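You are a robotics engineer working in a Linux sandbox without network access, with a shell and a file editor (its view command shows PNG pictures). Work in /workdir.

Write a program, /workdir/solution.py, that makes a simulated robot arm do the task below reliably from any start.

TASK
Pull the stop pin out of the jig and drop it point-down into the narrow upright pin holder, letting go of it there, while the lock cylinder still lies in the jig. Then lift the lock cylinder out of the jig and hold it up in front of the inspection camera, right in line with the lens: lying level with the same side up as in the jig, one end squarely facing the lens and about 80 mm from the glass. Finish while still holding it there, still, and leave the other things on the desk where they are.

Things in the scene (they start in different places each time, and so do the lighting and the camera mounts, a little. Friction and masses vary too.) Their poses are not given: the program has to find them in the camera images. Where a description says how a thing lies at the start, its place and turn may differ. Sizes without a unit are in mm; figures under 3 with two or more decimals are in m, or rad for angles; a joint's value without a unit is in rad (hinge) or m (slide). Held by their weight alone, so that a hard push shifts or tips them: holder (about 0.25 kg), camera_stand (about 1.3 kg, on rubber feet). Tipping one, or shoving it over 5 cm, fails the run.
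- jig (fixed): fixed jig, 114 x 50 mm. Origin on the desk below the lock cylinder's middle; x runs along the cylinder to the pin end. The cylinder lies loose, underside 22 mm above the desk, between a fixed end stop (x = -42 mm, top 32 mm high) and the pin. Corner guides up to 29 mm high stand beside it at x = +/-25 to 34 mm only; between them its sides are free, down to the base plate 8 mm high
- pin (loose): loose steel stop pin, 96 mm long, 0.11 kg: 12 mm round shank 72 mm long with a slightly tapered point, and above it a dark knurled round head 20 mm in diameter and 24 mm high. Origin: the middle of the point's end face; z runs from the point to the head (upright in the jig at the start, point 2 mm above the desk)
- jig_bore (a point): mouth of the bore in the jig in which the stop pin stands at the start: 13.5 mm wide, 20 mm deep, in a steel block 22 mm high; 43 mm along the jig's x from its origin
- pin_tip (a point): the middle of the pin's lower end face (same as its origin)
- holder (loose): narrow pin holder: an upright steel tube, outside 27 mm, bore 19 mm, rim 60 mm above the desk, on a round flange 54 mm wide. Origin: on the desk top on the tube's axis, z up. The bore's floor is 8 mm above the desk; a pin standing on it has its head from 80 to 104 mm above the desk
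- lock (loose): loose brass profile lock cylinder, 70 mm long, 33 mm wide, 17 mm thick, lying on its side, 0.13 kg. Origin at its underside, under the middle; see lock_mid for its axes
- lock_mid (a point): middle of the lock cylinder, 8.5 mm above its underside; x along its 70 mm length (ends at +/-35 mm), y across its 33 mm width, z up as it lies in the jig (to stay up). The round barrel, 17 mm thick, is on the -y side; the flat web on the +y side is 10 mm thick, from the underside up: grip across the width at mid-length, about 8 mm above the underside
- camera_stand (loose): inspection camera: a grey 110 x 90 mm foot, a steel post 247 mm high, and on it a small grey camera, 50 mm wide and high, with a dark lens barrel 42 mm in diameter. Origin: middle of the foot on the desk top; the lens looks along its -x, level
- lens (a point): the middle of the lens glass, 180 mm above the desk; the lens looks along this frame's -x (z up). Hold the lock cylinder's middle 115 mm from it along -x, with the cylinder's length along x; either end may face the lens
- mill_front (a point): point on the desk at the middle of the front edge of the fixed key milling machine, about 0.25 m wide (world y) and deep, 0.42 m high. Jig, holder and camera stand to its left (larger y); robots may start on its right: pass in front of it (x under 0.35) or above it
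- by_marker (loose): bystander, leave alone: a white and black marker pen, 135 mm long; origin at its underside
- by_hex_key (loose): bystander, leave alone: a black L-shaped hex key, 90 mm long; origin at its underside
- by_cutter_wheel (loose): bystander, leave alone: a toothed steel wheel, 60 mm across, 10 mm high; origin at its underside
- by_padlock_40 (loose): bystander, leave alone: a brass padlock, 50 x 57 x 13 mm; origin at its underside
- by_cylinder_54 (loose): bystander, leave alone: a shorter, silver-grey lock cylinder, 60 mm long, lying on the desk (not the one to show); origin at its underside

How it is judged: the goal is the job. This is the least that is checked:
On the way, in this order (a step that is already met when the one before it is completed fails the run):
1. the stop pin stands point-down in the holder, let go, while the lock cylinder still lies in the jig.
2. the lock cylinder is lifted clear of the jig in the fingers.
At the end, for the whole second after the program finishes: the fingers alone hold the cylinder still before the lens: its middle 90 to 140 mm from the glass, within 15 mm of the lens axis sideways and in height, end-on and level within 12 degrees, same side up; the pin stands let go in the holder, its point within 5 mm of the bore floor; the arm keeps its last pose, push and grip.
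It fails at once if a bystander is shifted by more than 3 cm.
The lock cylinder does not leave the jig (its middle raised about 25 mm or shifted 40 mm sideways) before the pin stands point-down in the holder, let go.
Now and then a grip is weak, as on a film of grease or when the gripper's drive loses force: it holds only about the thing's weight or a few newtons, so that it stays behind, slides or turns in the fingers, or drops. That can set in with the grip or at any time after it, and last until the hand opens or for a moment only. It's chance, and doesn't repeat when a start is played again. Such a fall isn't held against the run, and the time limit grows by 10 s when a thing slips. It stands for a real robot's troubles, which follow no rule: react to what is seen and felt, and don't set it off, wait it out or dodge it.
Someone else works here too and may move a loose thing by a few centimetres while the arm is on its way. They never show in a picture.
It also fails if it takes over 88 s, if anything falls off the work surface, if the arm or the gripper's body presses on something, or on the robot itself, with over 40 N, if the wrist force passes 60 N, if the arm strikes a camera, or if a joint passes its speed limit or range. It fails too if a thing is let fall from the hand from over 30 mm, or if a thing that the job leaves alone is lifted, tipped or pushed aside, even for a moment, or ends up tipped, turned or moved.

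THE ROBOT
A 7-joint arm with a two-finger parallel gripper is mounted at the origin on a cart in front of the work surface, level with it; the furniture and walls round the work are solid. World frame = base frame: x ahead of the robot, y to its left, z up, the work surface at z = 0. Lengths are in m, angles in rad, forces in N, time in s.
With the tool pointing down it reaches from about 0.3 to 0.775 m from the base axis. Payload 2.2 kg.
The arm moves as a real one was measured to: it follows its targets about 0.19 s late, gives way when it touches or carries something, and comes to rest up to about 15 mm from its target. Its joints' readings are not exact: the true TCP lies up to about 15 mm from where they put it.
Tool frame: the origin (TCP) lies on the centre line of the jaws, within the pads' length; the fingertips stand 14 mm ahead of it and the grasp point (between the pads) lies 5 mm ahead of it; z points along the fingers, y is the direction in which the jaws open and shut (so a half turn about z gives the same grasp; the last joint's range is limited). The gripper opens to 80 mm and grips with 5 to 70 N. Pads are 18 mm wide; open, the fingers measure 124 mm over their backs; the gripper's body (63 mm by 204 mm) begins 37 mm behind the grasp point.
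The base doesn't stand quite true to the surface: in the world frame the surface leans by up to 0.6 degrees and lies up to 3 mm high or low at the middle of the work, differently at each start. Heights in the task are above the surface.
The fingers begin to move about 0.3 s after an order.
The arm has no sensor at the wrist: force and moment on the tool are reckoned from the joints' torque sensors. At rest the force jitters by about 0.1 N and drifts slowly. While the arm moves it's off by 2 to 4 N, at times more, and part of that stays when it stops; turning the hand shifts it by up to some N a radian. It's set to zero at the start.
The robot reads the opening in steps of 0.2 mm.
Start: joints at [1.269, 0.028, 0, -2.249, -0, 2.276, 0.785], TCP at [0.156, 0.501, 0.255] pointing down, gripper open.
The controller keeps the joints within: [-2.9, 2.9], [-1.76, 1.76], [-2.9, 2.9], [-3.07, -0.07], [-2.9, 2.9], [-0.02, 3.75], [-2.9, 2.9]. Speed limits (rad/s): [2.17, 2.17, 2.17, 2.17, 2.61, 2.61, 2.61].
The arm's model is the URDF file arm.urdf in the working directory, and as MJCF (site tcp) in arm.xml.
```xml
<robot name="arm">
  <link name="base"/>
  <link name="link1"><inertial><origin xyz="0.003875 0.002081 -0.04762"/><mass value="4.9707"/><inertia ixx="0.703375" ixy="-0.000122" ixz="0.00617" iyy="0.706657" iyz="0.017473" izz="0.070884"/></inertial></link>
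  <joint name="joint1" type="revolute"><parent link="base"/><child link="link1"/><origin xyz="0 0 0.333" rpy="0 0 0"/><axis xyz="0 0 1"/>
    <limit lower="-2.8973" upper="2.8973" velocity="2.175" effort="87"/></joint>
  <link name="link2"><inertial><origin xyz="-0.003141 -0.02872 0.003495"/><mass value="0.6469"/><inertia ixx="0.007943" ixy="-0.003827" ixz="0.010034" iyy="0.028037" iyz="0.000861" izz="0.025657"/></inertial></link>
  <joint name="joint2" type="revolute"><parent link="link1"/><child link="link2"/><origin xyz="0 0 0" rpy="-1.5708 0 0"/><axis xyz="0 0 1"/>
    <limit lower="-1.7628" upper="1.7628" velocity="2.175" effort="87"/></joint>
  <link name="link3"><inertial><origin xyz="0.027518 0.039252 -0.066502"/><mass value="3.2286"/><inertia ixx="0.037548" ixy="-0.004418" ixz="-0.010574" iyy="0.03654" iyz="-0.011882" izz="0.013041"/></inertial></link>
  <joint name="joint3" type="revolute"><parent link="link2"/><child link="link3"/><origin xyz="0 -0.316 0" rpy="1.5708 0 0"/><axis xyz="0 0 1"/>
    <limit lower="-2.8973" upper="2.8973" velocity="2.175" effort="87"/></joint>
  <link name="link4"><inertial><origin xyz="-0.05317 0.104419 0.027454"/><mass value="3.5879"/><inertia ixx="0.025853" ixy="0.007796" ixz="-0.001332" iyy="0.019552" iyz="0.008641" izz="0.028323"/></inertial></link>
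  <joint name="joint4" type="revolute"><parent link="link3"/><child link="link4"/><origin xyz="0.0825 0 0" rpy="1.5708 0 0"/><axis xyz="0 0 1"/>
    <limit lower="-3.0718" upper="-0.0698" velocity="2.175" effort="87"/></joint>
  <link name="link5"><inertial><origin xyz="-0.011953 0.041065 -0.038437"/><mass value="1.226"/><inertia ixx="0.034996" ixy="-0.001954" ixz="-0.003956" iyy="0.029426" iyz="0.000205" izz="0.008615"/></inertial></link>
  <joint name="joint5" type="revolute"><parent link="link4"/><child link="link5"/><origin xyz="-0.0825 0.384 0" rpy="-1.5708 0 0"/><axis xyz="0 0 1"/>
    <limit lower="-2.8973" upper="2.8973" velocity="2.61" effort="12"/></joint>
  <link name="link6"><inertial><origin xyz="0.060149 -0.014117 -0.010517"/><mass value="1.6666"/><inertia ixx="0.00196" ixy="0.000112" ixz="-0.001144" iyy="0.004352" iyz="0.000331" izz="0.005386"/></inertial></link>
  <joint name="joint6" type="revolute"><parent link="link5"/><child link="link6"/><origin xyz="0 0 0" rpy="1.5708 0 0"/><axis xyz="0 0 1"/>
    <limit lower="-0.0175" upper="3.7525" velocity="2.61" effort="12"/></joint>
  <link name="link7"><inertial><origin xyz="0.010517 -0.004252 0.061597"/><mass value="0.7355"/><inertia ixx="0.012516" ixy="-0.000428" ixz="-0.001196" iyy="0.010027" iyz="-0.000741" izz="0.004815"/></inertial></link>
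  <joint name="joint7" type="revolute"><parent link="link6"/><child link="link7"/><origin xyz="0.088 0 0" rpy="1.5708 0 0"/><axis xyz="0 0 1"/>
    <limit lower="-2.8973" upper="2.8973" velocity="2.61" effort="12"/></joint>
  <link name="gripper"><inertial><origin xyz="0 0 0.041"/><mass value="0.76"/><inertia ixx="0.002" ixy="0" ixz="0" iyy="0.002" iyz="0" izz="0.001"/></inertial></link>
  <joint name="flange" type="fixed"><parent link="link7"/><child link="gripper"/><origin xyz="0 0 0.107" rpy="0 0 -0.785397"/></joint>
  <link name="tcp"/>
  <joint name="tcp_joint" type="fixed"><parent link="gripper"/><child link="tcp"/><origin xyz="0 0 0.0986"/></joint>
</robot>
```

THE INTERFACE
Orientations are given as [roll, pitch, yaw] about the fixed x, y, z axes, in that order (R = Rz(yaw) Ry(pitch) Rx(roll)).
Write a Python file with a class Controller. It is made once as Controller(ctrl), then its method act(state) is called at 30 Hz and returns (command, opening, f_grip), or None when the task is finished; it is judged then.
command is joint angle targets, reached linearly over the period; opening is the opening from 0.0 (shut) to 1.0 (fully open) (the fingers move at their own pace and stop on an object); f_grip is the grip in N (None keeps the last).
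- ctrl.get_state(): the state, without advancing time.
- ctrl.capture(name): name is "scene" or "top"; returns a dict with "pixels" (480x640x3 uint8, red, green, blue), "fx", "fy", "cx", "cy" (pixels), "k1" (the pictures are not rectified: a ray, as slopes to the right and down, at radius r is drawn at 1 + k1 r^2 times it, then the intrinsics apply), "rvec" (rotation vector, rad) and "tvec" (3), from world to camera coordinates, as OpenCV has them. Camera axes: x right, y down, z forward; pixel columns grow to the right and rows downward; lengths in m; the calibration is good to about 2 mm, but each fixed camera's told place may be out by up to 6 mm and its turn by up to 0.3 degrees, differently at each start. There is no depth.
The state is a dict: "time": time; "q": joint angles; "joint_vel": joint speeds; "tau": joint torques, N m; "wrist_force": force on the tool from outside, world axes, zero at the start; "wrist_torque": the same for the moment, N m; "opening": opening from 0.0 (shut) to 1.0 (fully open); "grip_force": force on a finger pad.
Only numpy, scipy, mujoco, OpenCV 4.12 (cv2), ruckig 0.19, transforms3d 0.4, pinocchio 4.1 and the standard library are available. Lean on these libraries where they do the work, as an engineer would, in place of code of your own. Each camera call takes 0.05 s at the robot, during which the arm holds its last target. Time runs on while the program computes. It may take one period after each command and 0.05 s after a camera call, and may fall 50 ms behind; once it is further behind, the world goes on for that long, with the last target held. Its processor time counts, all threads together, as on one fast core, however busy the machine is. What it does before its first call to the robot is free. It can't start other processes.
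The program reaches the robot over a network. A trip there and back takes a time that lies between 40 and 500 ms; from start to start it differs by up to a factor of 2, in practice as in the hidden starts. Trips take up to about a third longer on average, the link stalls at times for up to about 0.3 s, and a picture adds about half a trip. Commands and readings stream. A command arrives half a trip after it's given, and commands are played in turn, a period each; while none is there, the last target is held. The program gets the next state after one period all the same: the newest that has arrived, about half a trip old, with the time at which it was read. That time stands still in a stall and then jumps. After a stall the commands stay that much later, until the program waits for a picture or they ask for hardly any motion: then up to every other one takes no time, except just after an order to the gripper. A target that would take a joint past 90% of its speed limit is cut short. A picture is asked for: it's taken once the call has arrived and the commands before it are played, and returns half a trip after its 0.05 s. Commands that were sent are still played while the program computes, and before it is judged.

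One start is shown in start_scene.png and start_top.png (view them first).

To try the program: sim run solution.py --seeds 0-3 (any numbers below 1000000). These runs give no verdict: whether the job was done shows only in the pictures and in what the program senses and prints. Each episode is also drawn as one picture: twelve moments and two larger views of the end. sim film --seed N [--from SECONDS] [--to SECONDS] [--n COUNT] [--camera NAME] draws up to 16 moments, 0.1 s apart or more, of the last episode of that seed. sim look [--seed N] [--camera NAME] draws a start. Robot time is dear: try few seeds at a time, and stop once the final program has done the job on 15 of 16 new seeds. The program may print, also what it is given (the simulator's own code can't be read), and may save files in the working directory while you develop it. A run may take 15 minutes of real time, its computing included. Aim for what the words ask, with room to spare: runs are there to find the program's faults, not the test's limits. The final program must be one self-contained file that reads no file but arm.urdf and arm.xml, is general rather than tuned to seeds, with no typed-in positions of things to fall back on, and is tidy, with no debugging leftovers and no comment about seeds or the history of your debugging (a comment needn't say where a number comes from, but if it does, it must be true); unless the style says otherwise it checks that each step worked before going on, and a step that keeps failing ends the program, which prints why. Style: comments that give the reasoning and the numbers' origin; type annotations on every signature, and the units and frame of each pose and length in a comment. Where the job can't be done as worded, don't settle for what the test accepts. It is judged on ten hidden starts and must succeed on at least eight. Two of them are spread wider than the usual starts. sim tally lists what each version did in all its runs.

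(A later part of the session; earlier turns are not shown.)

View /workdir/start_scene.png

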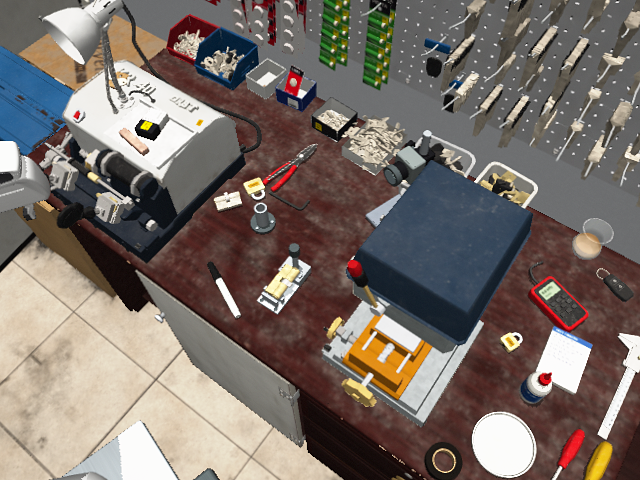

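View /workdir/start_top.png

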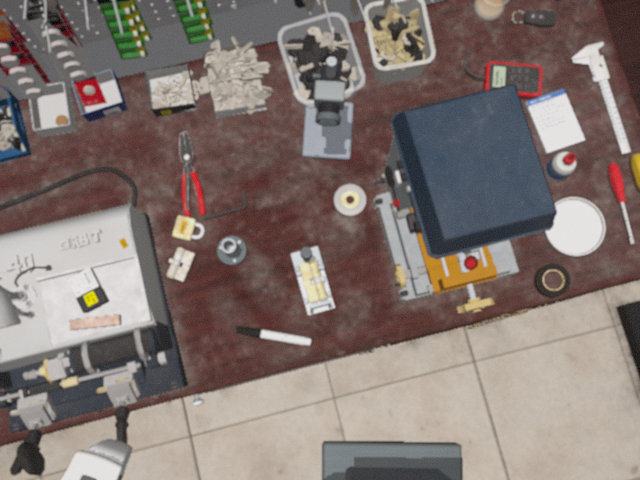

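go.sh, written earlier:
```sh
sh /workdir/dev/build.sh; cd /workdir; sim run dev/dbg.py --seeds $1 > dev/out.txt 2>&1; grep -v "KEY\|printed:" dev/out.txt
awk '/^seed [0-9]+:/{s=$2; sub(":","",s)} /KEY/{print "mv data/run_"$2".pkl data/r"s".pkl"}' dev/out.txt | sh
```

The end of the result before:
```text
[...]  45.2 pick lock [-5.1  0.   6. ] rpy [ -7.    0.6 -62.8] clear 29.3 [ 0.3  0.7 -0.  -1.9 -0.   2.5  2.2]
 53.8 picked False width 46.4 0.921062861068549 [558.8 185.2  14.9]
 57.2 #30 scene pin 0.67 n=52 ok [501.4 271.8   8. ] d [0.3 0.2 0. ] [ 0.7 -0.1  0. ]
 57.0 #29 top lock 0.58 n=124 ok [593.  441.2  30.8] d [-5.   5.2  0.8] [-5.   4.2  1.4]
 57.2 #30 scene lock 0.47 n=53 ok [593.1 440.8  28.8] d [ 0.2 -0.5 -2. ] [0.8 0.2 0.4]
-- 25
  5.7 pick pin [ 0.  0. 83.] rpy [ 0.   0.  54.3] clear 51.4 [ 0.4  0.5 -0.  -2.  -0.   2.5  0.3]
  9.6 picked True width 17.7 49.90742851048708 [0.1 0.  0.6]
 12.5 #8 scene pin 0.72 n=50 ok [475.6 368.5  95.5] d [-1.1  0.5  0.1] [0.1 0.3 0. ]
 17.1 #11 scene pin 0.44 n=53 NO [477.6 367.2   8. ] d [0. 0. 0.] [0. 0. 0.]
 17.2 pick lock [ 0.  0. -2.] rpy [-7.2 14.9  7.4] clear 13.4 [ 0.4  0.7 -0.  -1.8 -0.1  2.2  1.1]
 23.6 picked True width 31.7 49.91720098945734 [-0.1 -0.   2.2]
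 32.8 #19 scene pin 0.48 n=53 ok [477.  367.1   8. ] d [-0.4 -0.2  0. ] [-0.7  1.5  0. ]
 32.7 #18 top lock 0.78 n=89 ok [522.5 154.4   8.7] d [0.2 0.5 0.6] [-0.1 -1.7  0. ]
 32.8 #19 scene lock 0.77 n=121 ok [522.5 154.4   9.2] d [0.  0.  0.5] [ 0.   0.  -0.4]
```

```bash
cd /workdir/dev && wc -l p*.py && cat p6_job.py
```

```bash
cd /workdir/dev && cat p1_head.py p2_models.py
```

```bash
cd /workdir/dev && cat p3_vision.py
```

```bash
cd /workdir/dev && cat p4_servo.py p5_robot.py; cat goi.sh inj.py ov.py txt.py go.sh ed.py
```

```text
  201 p1_head.py
   84 p2_models.py
  366 p3_vision.py
   56 p4_servo.py
  269 p5_robot.py
  496 p6_job.py
   15 pl.py
   40 probe.py
   47 probe2.py
 1574 total
# --------------------------------------------------------------------------------- job

class Job:
    """The task, step by step."""

    TRIES = 4
    DESK_AREA = np.array([(0.30, 0.02), (0.90, 0.52)])  # (x, y) corners: left of the mill
    # Hand poses: one that hides nothing on the desk, and two in full view of both cameras.
    LOOKOUT = frame((0.25, 0.33, 0.26), 0.5 * UP) @ DOWNWARD
    CALIBRATION = [frame((0.40, 0.33, 0.28), 1.25 * UP) @ DOWNWARD,
                   frame((0.42, 0.22, 0.17), 1.2 * UP) @ frame(turn=(0, 0.25, 0)) @ DOWNWARD]
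    JAWS = 48 * MM  # opening to reach round things: 7 mm to spare on either side of the lock
    LOWEST = 15 * MM  # height of the grasp point at which slanted fingertips just clear the desk

    def __init__(self, robot: Robot) -> None:
        self.robot, self.world, self.planner = robot, robot.world, robot.planner

    def run(self) -> Steps:
        self.survey()
        yield from self.calibrate()
        yield from self.persist("the pin won't go into the holder", self.stow_pin, self.seek_pin)
        yield from self.persist("the lock cylinder can't be shown", self.show_lock, self.seek_lock)

    def report(self, message: str) -> None:
        print(f"{self.robot.state['time']:5.1f} s  {message}")

    def persist(self, trouble: str, attempt: Callable[[], Steps], seek: Callable[[], Steps]) -> Steps:
        """Repeat a step until it works, looking for its thing afresh after each miss."""
        for _ in range(self.TRIES):
            try:
                if (yield from attempt()):
                    return
            except Slip:
                self.report(f"the {self.world.carried} slipped from the fingers")
                yield from self.robot.open(self.JAWS)
            if (yield from seek()):
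                return
        raise Failure(f"{trouble} after {self.TRIES} tries")

    # ---- looking

    def survey(self) -> None:
        """Find everything in the first pictures, before the arm hides any of it."""
        world, views = self.world, self.robot.first_views
        right_of_work = np.array([(0.45, -0.2), (0.8, 0.15)])
        # Name, model, height of its main edges (m), area, yaws (degrees), least agreement.
        for name, model, level, area, yaws, least in (
                ("mill", MODELS["mill"], 0.361, right_of_work, range(-30, 46, 2), 0.3),
                ("stand", MODELS["stand"], 0.010, self.DESK_AREA, range(-72, 73, 4), 0.35),
                ("jig", LOADED_JIG, 0.015, self.DESK_AREA, range(0, 360, 5), 0.45),
                ("holder", MODELS["holder"], 0.007, self.DESK_AREA, [0], 0.5)):
            found = world.find(views[0], model, np.eye(4), level, area, np.radians(yaws))
            if not found or found[0][0] < least:
                raise Failure(f"the {name} is not to be seen")
            world.put(name, found[0][1], (8 * MM, 8 * MM, 0, 0, 0, 0.04 * (len(yaws) > 1)))
            # The mill's model is too rough to say anything about how the cameras differ.
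            for view in views[:1] if name == "mill" else views:
                world.observe(view, model, partial(world.pose, name), world.solids(name), 0.4)
        self.expect_in_jig("pin", np.zeros(6))
        self.expect_in_jig("lock", np.zeros(6))

    def expect_in_jig(self, name: str, spread: Sequence[float]) -> None:
        self.world.put(name, self.world.pose("jig") @ (PIN_IN_JIG if name == "pin" else LOCK_IN_JIG), spread)

    def calibrate(self) -> Steps:
        """Show the hand to both cameras, to tie the joint readings to what they see."""
        self.robot.jaws = self.JAWS
        seen = 0
        for pose in self.CALIBRATION:
            yield from self.robot.travel(pose)
            yield from self.robot.settle(8 * MM)
            seen += self.world.see_hand([self.robot.look("top"), self.robot.look("scene")])
        if seen < 3:
            raise Failure("the cameras don't find the hand")
        self.expect_in_jig("pin", np.zeros(6))
        self.expect_in_jig("lock", np.zeros(6))

    def see_again(self, name: str, views: Sequence[View]) -> bool:
        """Find the holder or the stand anew, as someone may have moved it by a few centimetres."""
        world, seen = self.world, False
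        spread = np.array([MM, MM, 0, 0, 0, 0.004 if name == "stand" else 0])
        for view in views:
            before = world.pose(name)
            # A new place is believed only if much is in sight there and it fits clearly better.
            unmoved = world.match(view, placed(MODELS[name], before), world.blockers(view, name))
            world.put(name, before, 16 * spread)
            if world.see(view, name, max(0.45, unmoved + 0.15), fewest=80):
                self.report(f"the {name} has moved by {norm(difference(world.pose(name), before)[:3]) / MM:.0f} mm")
            world.put(name, world.pose(name), 2 * spread)
            seen |= world.see(view, name, 0.42, fewest=50) > 0
        return seen

    def stand_back(self) -> Steps:
        """Take the arm out of the way; returns a view from each camera."""
        robot = self.robot
        if robot.aim[2, 3] < 0.13:
            yield from robot.line(at_height(robot.aim, 0.14), 0.1)
        yield from robot.travel(self.LOOKOUT)
        yield from robot.settle(15 * MM)
        return [robot.look("top"), robot.look("scene")]

    # ---- picking up

    def pick(self, name: str, grasp: Array, rise: float, size: float, weight: float) -> Steps:
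        """Grip a thing from rise (m) above; returns whether the jaws closed on its size (m).

        grasp is the hand's pose in the thing's frame; weight is in N.
        """
        robot, world = self.robot, self.world
        yield from robot.travel(backed(world.pose(name) @ grasp, rise))
        yield from robot.settle(3 * MM)
        # A new sighting shifts the whole estimate a little; the thing goes along with the jig.
        from_jig = inv(world.pose("jig")) @ world.pose(name)
        self.world.see_hand([robot.look("top"), robot.look("scene")])
        goal = world.pose("jig") @ from_jig @ grasp
        landed = not (yield from robot.line(goal, 0.045, guarded=True))
        if landed and robot.hand[2, 3] - goal[2, 3] > 4 * MM:
            self.report(f"the hand landed on something on its way to the {name}")
            return False
        yield from robot.line(robot.hand, 0.05) if landed else robot.settle(1 * MM)
        for _ in range(self.TRIES):
            yield from robot.close()
            fits = abs(robot.width - size) < 3 * MM
            if fits and not robot.grip_is_weak:
                # The pads centre and align the thing, except along and about their own faces.
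                miss = difference(inv(robot.hand) @ goal, np.eye(4)) * (1, 0, 1, 0, 1, 0)
                world.put(name, frame(miss[:3], miss[3:]) @ inv(grasp), np.zeros(6))
                world.carried, robot.servo.load = name, weight
                return True
            self.report(f"poor grip on the {name}: {robot.width / MM:.1f} mm, {robot.state['grip_force']:.0f} N")
            yield from robot.open(self.JAWS)
            if not fits:
                break
        return False

    def grip_holds(self, view: View) -> bool:
        """Whether the carried lock is felt and seen to be where it is thought to be in the hand."""
        world, gripped = self.world, self.world.pose("lock")
        world.put("lock", gripped, (2 * MM, 1 * MM, 4 * MM, 0.02, 0.15, 0))
        seen = world.see(view.brass_only(), "lock", 0.5, fewest=25)
        shift, turn = norm(difference(world.pose("lock"), gripped).reshape(2, 3), axis=1)
        world.put("lock", gripped, np.zeros(6))
        # Without a slip, a picture puts it up to about 4 mm and 3 degrees from where it was gripped.
        return seen > 0 and shift < 5 * MM and turn < np.radians(5) and not self.robot.faltered

    def inspect_grip(self) -> Steps:
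        """Measure the carried lock's pose in the hand; returns False if it isn't seen.

        From above a turn looks much like a slide, so the hand rolls away from the scene
        camera until that sees the lock's side, under the gripper's body.
        """
        robot, planner = self.robot, self.planner
        self.report("taking a closer look at the lock in the fingers")
        obstacles, grasp = planner.obstacles(), inv(self.world.pose("lock"))
        options = []
        for left, yaw, roll in itertools.product((-0.04, 0, 0.04), np.radians(range(-40, 41, 15)),
                                                 np.radians((15, 25, 35, 45))):
            spot = robot.aim[:3, 3] + (-0.02, left, 0)
            hand = frame(spot, yaw * UP) @ frame(turn=(-roll, 0, 0)) @ grasp
            turn = norm(difference(hand, robot.aim)[3:])
            options.append((8 * max(0, 0.85 - self.awry(hand)) + 0.4 * turn + 3 * abs(left), hand))
        yield from robot.travel(planner.choose(
            "inspect its grip", options,
            lambda hand: planner.crowding(hand, 0, robot.width, obstacles),
            lambda hand: planner.strain(hand, obstacles) + 2 * planner.concealment(hand, robot.width)))
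        yield from robot.settle(5 * MM)
        robot.faltered = False
        view = robot.look("scene")
        self.world.see_hand([view])
        return self.world.refit_grip(view.brass_only())

    def find_fallen(self, name: str, views: Sequence[View], cues: Sequence[View], level: Array) -> None:
        """Find a dropped thing, lying on the desk or propped up on something.

        cues are the top and scene views with clutter removed. level is the thing's pose
        with its length along x and its middle at the origin.
        """
        world, model = self.world, MODELS[name]
        world.forget(name)
        others, eye = world.solids(), world.camera("top")[:3, 3]
        # From above, a gentle slope hardly shows; a steep one needs a search of its own.
        guesses = []
        for slope, variations in ((0, range(-32, 33, 8)), (50, (-10, 0, 10)), (-50, (-10, 0, 10))):
            height = 30 * MM if slope else 10 * MM
            rest = frame(height * UP, (0, np.radians(slope), 0)) @ level
            found = world.find(cues[0], model, rest, height, self.DESK_AREA, np.radians(range(0, 360, 8)))
            for (_, pose), variation in itertools.product(found[:2], np.radians(variations)):
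                pose = pose @ inv(level) @ frame(turn=(0, variation, 0)) @ level
                # It lies as low on the line of sight as the desk and the known things allow.
                lifts = np.outer(np.arange(-10, 60, 2) * MM, (eye - pose[:3, 3]) / eye[2])
                points = wireframe(placed(model, pose)) + lifts[:, None]
                free = gaps(points.reshape(-1, 3), others).reshape(len(lifts), -1).min(1) > -2 * MM
                guesses.append(frame(lifts[free.argmax()]) @ pose)
        scores = [np.mean([world.match(cue, placed(model, pose), others, reach) for cue, reach in zip(cues, (2, 4))])
                  for pose in guesses]
        world.put(name, guesses[np.argmax(scores)], (2 * MM, 2 * MM, 4 * MM, 0, 0.06, 0.05), inv(level))
        if max(scores) < 0.25 or not any([world.see(view, name, 0.4) for view in views]):
            raise Failure(f"the {name} has fallen and is not to be seen")
        self.report(f"the {name} has fallen to {(world.pose(name)[:3, 3] / MM).round()} mm")

    # ---- the pin

    def stow_pin(self) -> Steps:
        """One try at taking the pin to the holder; returns whether it is seen standing there."""
        robot, world = self.robot, self.world
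        hangs_plumb = world.pose("pin")[2, 2] > 0.98  # as it does if it is gripped standing
        # The pads give by about 2 mm on the 20 mm head.
        if not (yield from self.pick("pin", self.plan_pin_grasp(), 0.045, 18.5 * MM, 1.1)):
            return False
        # At these heights the scene camera sees the point clear of the rim, each time before
        # another background.
        for height in RIM + (35 + 12 * np.arange(self.TRIES)) * MM:
            yield from robot.line(at_height(robot.aim, height + norm(world.pose("pin")[:3, 3])), 0.06)
            if (yield from self.aim_pin(height, hangs_plumb)):
                if (yield from self.lower_pin()):
                    break
                hangs_plumb = False
        else:
            raise Failure("the pin's point doesn't find the holder's bore")
        yield from robot.open(self.JAWS)
        yield from robot.line(raised(robot.aim, 0.07), 0.08)
        yield from robot.settle(5 * MM)
        return self.pin_in_holder([robot.look("scene")])

    def plan_pin_grasp(self) -> Array:
        """The hand's pose on the pin's head, in the pin's frame.

        A lying pin is gripped at a slant, so that the hand can stand it up by leaning the other way.
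        """
        planner, pin, obstacles = self.planner, self.world.pose("pin"), self.planner.obstacles("pin")
        options = []
        for spin, pitch in np.radians(list(itertools.product(range(0, 360, 15), (0, -20, 20, -50, 50, -62, 62)))):
            hand = pin @ frame(83 * MM * UP, spin * UP) @ frame(turn=(0, pitch, 0)) @ DOWNWARD
            hand = at_height(hand, max(hand[2, 3], self.LOWEST))
            if hand[2, 2] < -0.6 and abs(hand[2, 1]) < 0.15:  # from above, with the jaws about level
                options.append((1.5 * abs(pitch) + self.awry(hand), inv(pin) @ hand))
        return planner.choose("grip the pin", options,
                              lambda grasp: planner.crowding(pin @ grasp, 0.09, self.JAWS, obstacles),
                              lambda grasp: planner.strain(pin @ grasp, obstacles))

    def awry(self, hand: Array) -> float:
        """0 when the scene camera looks between the jaws, rising as the hand's long side turns to it."""
        ray = hand[:3, 3] - self.world.camera("scene")[:3, 3]
        return float(abs(hand[:3, 1] @ ray) / norm(ray))

    def over_holder(self, height: float, hand: Array) -> Array:
        """The hand pose, turned much as this one, that holds the pin upright on the holder's axis
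        with its point at height (m)."""
        in_hand = self.world.pose("pin")
        spin = heading((hand @ in_hand)[:3, 0])
        return frame(self.world.pose("holder")[:3, 3] + height * UP, spin * UP) @ inv(in_hand)

    def aim_pin(self, height: float, hangs_plumb: bool) -> Steps:
        """Sight the pin with its point at height (m), then bring that to just over the bore's mouth.

        Returns whether it is seen to be there.
        """
        robot = self.robot
        view = yield from self.hover_pin(height)
        if not self.see_again("holder", [view]):  # perhaps it has been moved behind the hand
            yield from robot.line(raised(robot.aim, 0.1), 0.1)
            yield from robot.settle(10 * MM)
            self.see_again("holder", [robot.look("scene")])
            return False
        self.sight_pin(view, hangs_plumb)
        if self.off_axis() > 6 * MM:
            self.sight_pin((yield from self.hover_pin(height)), hangs_plumb)
        yield from robot.line(self.over_holder(RIM + 12 * MM, robot.aim), 0.05)
        yield from robot.settle(0.8 * MM, self.world.pose("pin")[:3, 3])
        self.see_again("holder", [robot.look("scene")])
        return self.off_axis() < 3 * MM  # the bore leaves 3.5 mm, the taper 2 mm more

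    def sight_pin(self, view: View, hangs_plumb: bool) -> None:
        """Correct the pin's pose in the hand from a view.

        A slide down between the pads looks the same as a turn towards the camera. A pin that
        hangs plumb can only have slid; in any other it is the turn that is in doubt.
        """
        world, gripped = self.world, self.world.pose("pin")
        hand = inv(gripped)  # pin frame
        pivot = frame(hand[:3, 3], (heading(hand[:3, 1]) - np.pi / 2) * UP)  # y along the jaws' axis
        slide, turn = (6 * MM, 0.01) if hangs_plumb else (1.5 * MM, 0.05)
        world.put("pin", gripped, (0.5 * MM, 0.7 * MM, slide, 0.01, turn, 0), pivot)
        world.see(view, "pin", 0.45)
        if hangs_plumb and inv(world.pose("pin"))[2, 3] < 79 * MM:  # it can't slide up: that was clutter
            world.put("pin", gripped, np.zeros(6))

    def off_axis(self) -> float:
        """How far (m) the carried pin's point is from the holder's axis."""
        return norm((inv(self.world.pose("holder")) @ self.robot.hand @ self.world.pose("pin"))[:2, 3])

    def hover_pin(self, height: float) -> Steps:
        """Hold the pin's point over the holder at height (m); returns the scene camera's view.

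        The hand turns about the pin so as to have room all the way down and not to hide it.
        """
        robot, planner = self.robot, self.planner
        obstacles = planner.obstacles()
        hands = [self.over_holder(height, frame(turn=spin * UP) @ robot.aim)
                 for spin in np.radians(range(-180, 180, 10))]
        yield from robot.travel(planner.choose(
            "hold the pin over the holder",
            [(self.awry(hand) + 0.15 * norm(difference(hand, robot.aim)[3:]), hand) for hand in hands],
            lambda hand: planner.crowding(raised(hand, BORE_FLOOR - height), height, self.JAWS, obstacles),
            lambda hand: planner.strain(raised(hand, BORE_FLOOR - height), obstacles),
            lambda hand: planner.concealment(hand, robot.width)))
        yield from robot.settle(3 * MM)
        view = robot.look("scene")
        self.world.see_hand([view])
        return view

    def lower_pin(self) -> Steps:
        """Lower the pin to the bore's floor; returns whether it got there."""
        robot, world = self.robot, self.world
        if (yield from robot.line(self.over_holder(BORE_FLOOR, robot.aim), 0.035, guarded=True)):
            yield from robot.settle(2 * MM)
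        else:
            yield from robot.line(at_height(robot.aim, robot.hand[2, 3]), 0.03)  # stop pushing
        height = (robot.hand @ world.pose("pin"))[2, 3]
        if height > (BORE_FLOOR + RIM) / 2:
            self.report("the pin met the holder's rim")  # which tells how far down its point hangs
            world.put("pin", world.pose("pin") @ frame((RIM - height) * UP), np.zeros(6))
            return False
        self.see_again("holder", [robot.look("scene")])
        return self.off_axis() < 10 * MM

    def pin_in_holder(self, views: Sequence[View]) -> bool:
        """Whether the last of the views, the scene camera's, shows the pin standing in the holder.

        An empty holder's far rim is brighter than the side of its tube. The pin covers it,
        and its head is half as bright as the tube.
        """
        world = self.world
        world.forget("pin")
        self.see_again("holder", views)
        foot = world.pose("holder")[:3, 3]
        facing = frame(foot, heading(world.camera("scene")[:3, 3] - foot) * UP)
        spots = apply(facing, np.array([(13.5, 0, 35), (-11.5, 0, 60), (10, 0, 92)]) * MM)
        tube, far_rim, head = world.brightness(views[-1], spots)
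        if far_rim > 1.15 * tube or min(far_rim, head) > 0.78 * tube:
            return False
        # It may lean by up to 0.13 rad, about the middle of the bore.
        world.put("pin", frame(foot + BORE_FLOOR * UP), (MM, MM, 0, 0.05, 0.05, 0), frame(26 * MM * UP))
        world.see(views[-1], "pin", 0.45)
        self.report("the pin stands in the holder")
        return True

    def seek_pin(self) -> Steps:
        """Find the pin after a miss; returns True if it stands in the holder after all."""
        views = yield from self.stand_back()
        if self.pin_in_holder(views):
            return True
        self.expect_in_jig("pin", (0.5 * MM, 0.5 * MM, 0, 0.03, 0.03, 0))
        if not all(self.world.see(view, "pin", 0.35) for view in views[::-1]):
            cues = [view.news_since(first) for view, first in zip(views, self.robot.first_views)]
            self.find_fallen("pin", views, cues, frame((-48 * MM, 0, 0), (0, np.pi / 2, 0)))
        return False

    # ---- the lock cylinder

    def show_lock(self) -> Steps:
        """One try at holding the lock before the lens; returns whether it is firmly held there."""
        robot, world = self.robot, self.world
        self.see_again("stand", [robot.look("top")])
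        # The pads give by about 1.5 mm on its 33 mm.
        if not (yield from self.pick("lock", self.plan_lock_grasp(), 0.09, 32 * MM, 1.3)):
            return False
        seat = robot.aim
        yield from robot.line(at_height(seat, 0.13), 0.06)
        if not robot.grip_is_weak:
            self.see_again("stand", [robot.look("top")])  # at the lens the arm may hide it
            if (yield from self.present_lock()):
                return True
        self.report("the grip has gone weak: setting the lock down to grip it again")
        yield from robot.travel(at_height(seat, 0.13))
        yield from robot.line(seat, 0.05, guarded=True)
        yield from robot.wait(0.3)  # the arm's lag
        yield from robot.line(robot.hand, 0.05)
        yield from robot.open(self.JAWS)
        return False

    def present_lock(self) -> Steps:
        """Line the carried lock up with the lens until the pictures agree; False if the grip weakens."""
        robot, world = self.robot, self.world
        inspected = False
        for _ in range(self.TRIES + 1):
            yield from robot.travel(self.plan_display())
            yield from robot.settle(1.5 * MM)
            views = [robot.look("top"), robot.look("scene")]
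            self.world.see_hand(views)
            self.see_again("stand", views)
            inspected &= not robot.faltered
            if not (robot.grip_is_weak or inspected or self.grip_holds(views[1])):
                inspected = yield from self.inspect_grip()
                continue
            robot.servo.trimming = False  # lets friction bring the arm to a dead stop
            yield from robot.wait(0.2)
            robot.servo.trimming = True
            if robot.grip_is_weak:
                return False
            error = difference(self.plan_display(), robot.hand)
            if norm(error[:3]) < 4 * MM and norm(error[3:]) < 0.05:
                lock = inv(world.pose("stand") @ LENS) @ robot.hand @ world.pose("lock")
                self.report(f"the lock's middle is held at {(lock[:3, 3] / MM).round()} mm in the lens's frame")
                return True
        raise Failure("the lock cylinder doesn't come to rest before the lens")

    def plan_lock_grasp(self) -> Array:
        """The hand's pose in the lock's frame, with room both where it lies and before the lens.

        The best grip is at the middle and square to the web. Pitching about the jaws' axis
        swings the body past the stowed pin, and rolling swings it away from the mill; the
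        lock was seen to stay level in a grip rolled by 22 degrees.
        """
        planner, lock, obstacles = self.planner, self.world.pose("lock"), self.planner.obstacles("lock")
        options = []
        for shift, pitch, roll, spin in itertools.product(
                np.array([0, -5, 5, -10]) * MM, np.radians([0, -15, 15, -28, 28, -40, 40, -50, 50]),
                np.radians([0, 7, 15, 22]), (0, np.pi)):
            depth = 2 * MM if roll < 0.2 else 0  # rolled further, the lower finger nears the base plate
            hand = (lock @ frame((shift, 0, -depth), (-roll, 0, 0)) @ frame(turn=(0, pitch, 0))
                    @ frame(turn=spin * UP) @ DOWNWARD)
            hand = at_height(hand, max(hand[2, 3], self.LOWEST))
            if shift * pitch >= 0 and hand[1, 1] < 0.2:  # both move the body one way; wrist untwisted
                dislike = 0.5 * abs(pitch) + (1 + hand[2, 2]) + 50 * abs(shift) + 1.5 * abs(roll - WEB_SLOPE)
                options.append((dislike, inv(lock) @ hand))
        crowding = partial(planner.crowding, rise=0, width=33 * MM, obstacles=obstacles)
        strain = partial(planner.strain, obstacles=obstacles)
        return planner.choose(
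            "grip the lock and show it", options,
            lambda grasp: planner.crowding(lock @ grasp, 0.09, self.JAWS, obstacles),
            lambda grasp: planner.cheapest(self.displays(grasp), crowding)[0],
            lambda grasp: strain(lock @ grasp),
            lambda grasp: strain(planner.cheapest(self.displays(grasp), crowding)[1]))

    def displays(self, grasp: Array) -> list[tuple[float, Array]]:
        """(dislike, hand pose) options for showing the lock, held with this grasp (in its frame).

        It belongs on the lens's axis. Only where the mill leaves the hand no room there does
        it give way, back, to the left and in roll, by up to half of what the task allows.
        """
        spot = self.world.pose("stand") @ LENS @ frame((-115 * MM, 0, 0))
        if grasp[1, 1] > 0:  # either end may face the lens: take the one that spares the wrist
            grasp = frame(turn=np.pi * UP) @ grasp
        return [(1.2 * give, spot @ frame((-give * 8 * MM, give * 7.5 * MM, 0), (-give * 0.1, 0, 0)) @ grasp)
                for give in np.linspace(0, 1, 4)]

    def plan_display(self) -> Array:
        """The hand pose that shows the carried lock to the lens."""
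        crowding = partial(self.planner.crowding, rise=0, width=33 * MM, obstacles=self.planner.obstacles())
        return self.planner.choose("show the lock", self.displays(inv(self.world.pose("lock"))), crowding)

    def seek_lock(self) -> Steps:
        """Find the lock cylinder after a miss; returns False, as it has still to be shown."""
        world = self.world
        web_side = world.pose("lock")[:3, 1]  # as it left the fingers
        views = yield from self.stand_back()
        if not self.pin_in_holder(views):
            raise Failure("the pin has been knocked out of the holder")
        cues = [view.brass_only() for view in views]
        self.find_fallen("lock", views, cues, np.eye(4))
        # The outline hardly tells barrel from web, but the barrel has a steel cam at mid-length.
        spots = apply(inv(world.camera("top")) @ world.pose("lock"), np.array([(0, -9, 8), (0, 9, 8)]) * MM)
        barrel, web = cues[0].sample(cues[0].image, cues[0].project(spots)[None])[0, :, 0]
        if barrel > web:
            world.put("lock", world.pose("lock") @ frame(turn=np.pi * UP), np.zeros(6))
        if world.pose("lock")[:3, 1] @ web_side < -0.5:
            raise Failure("the lock cylinder has landed upside down")
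        return False


class Controller:
    """Runs the job one control period at a time."""

    def __init__(self, ctrl: Any) -> None:
        cv2.setNumThreads(1)  # the time of all threads counts, so more would only add overhead
        self.ctrl = ctrl
        self.kinematics = Kinematics()
        self.robot: Robot | None = None
        self.steps: Steps | None = None

    def act(self, state: dict[str, Any]) -> tuple[Array, float, float] | None:
        """Joint targets (rad), opening (0 to 1) and grip (N); None when the job is over."""
        if self.robot is None:
            self.robot = Robot(self.ctrl, self.kinematics, state)
            self.steps = Job(self.robot).run()
        robot = self.robot
        robot.state = state
        try:
            next(self.steps)
        except StopIteration:
            return None
        except Failure as failure:
            print(f"Giving up: {failure}")
            return None
        return robot.servo.command(robot.state), robot.jaws / JAW_SPAN, robot.GRIP
```

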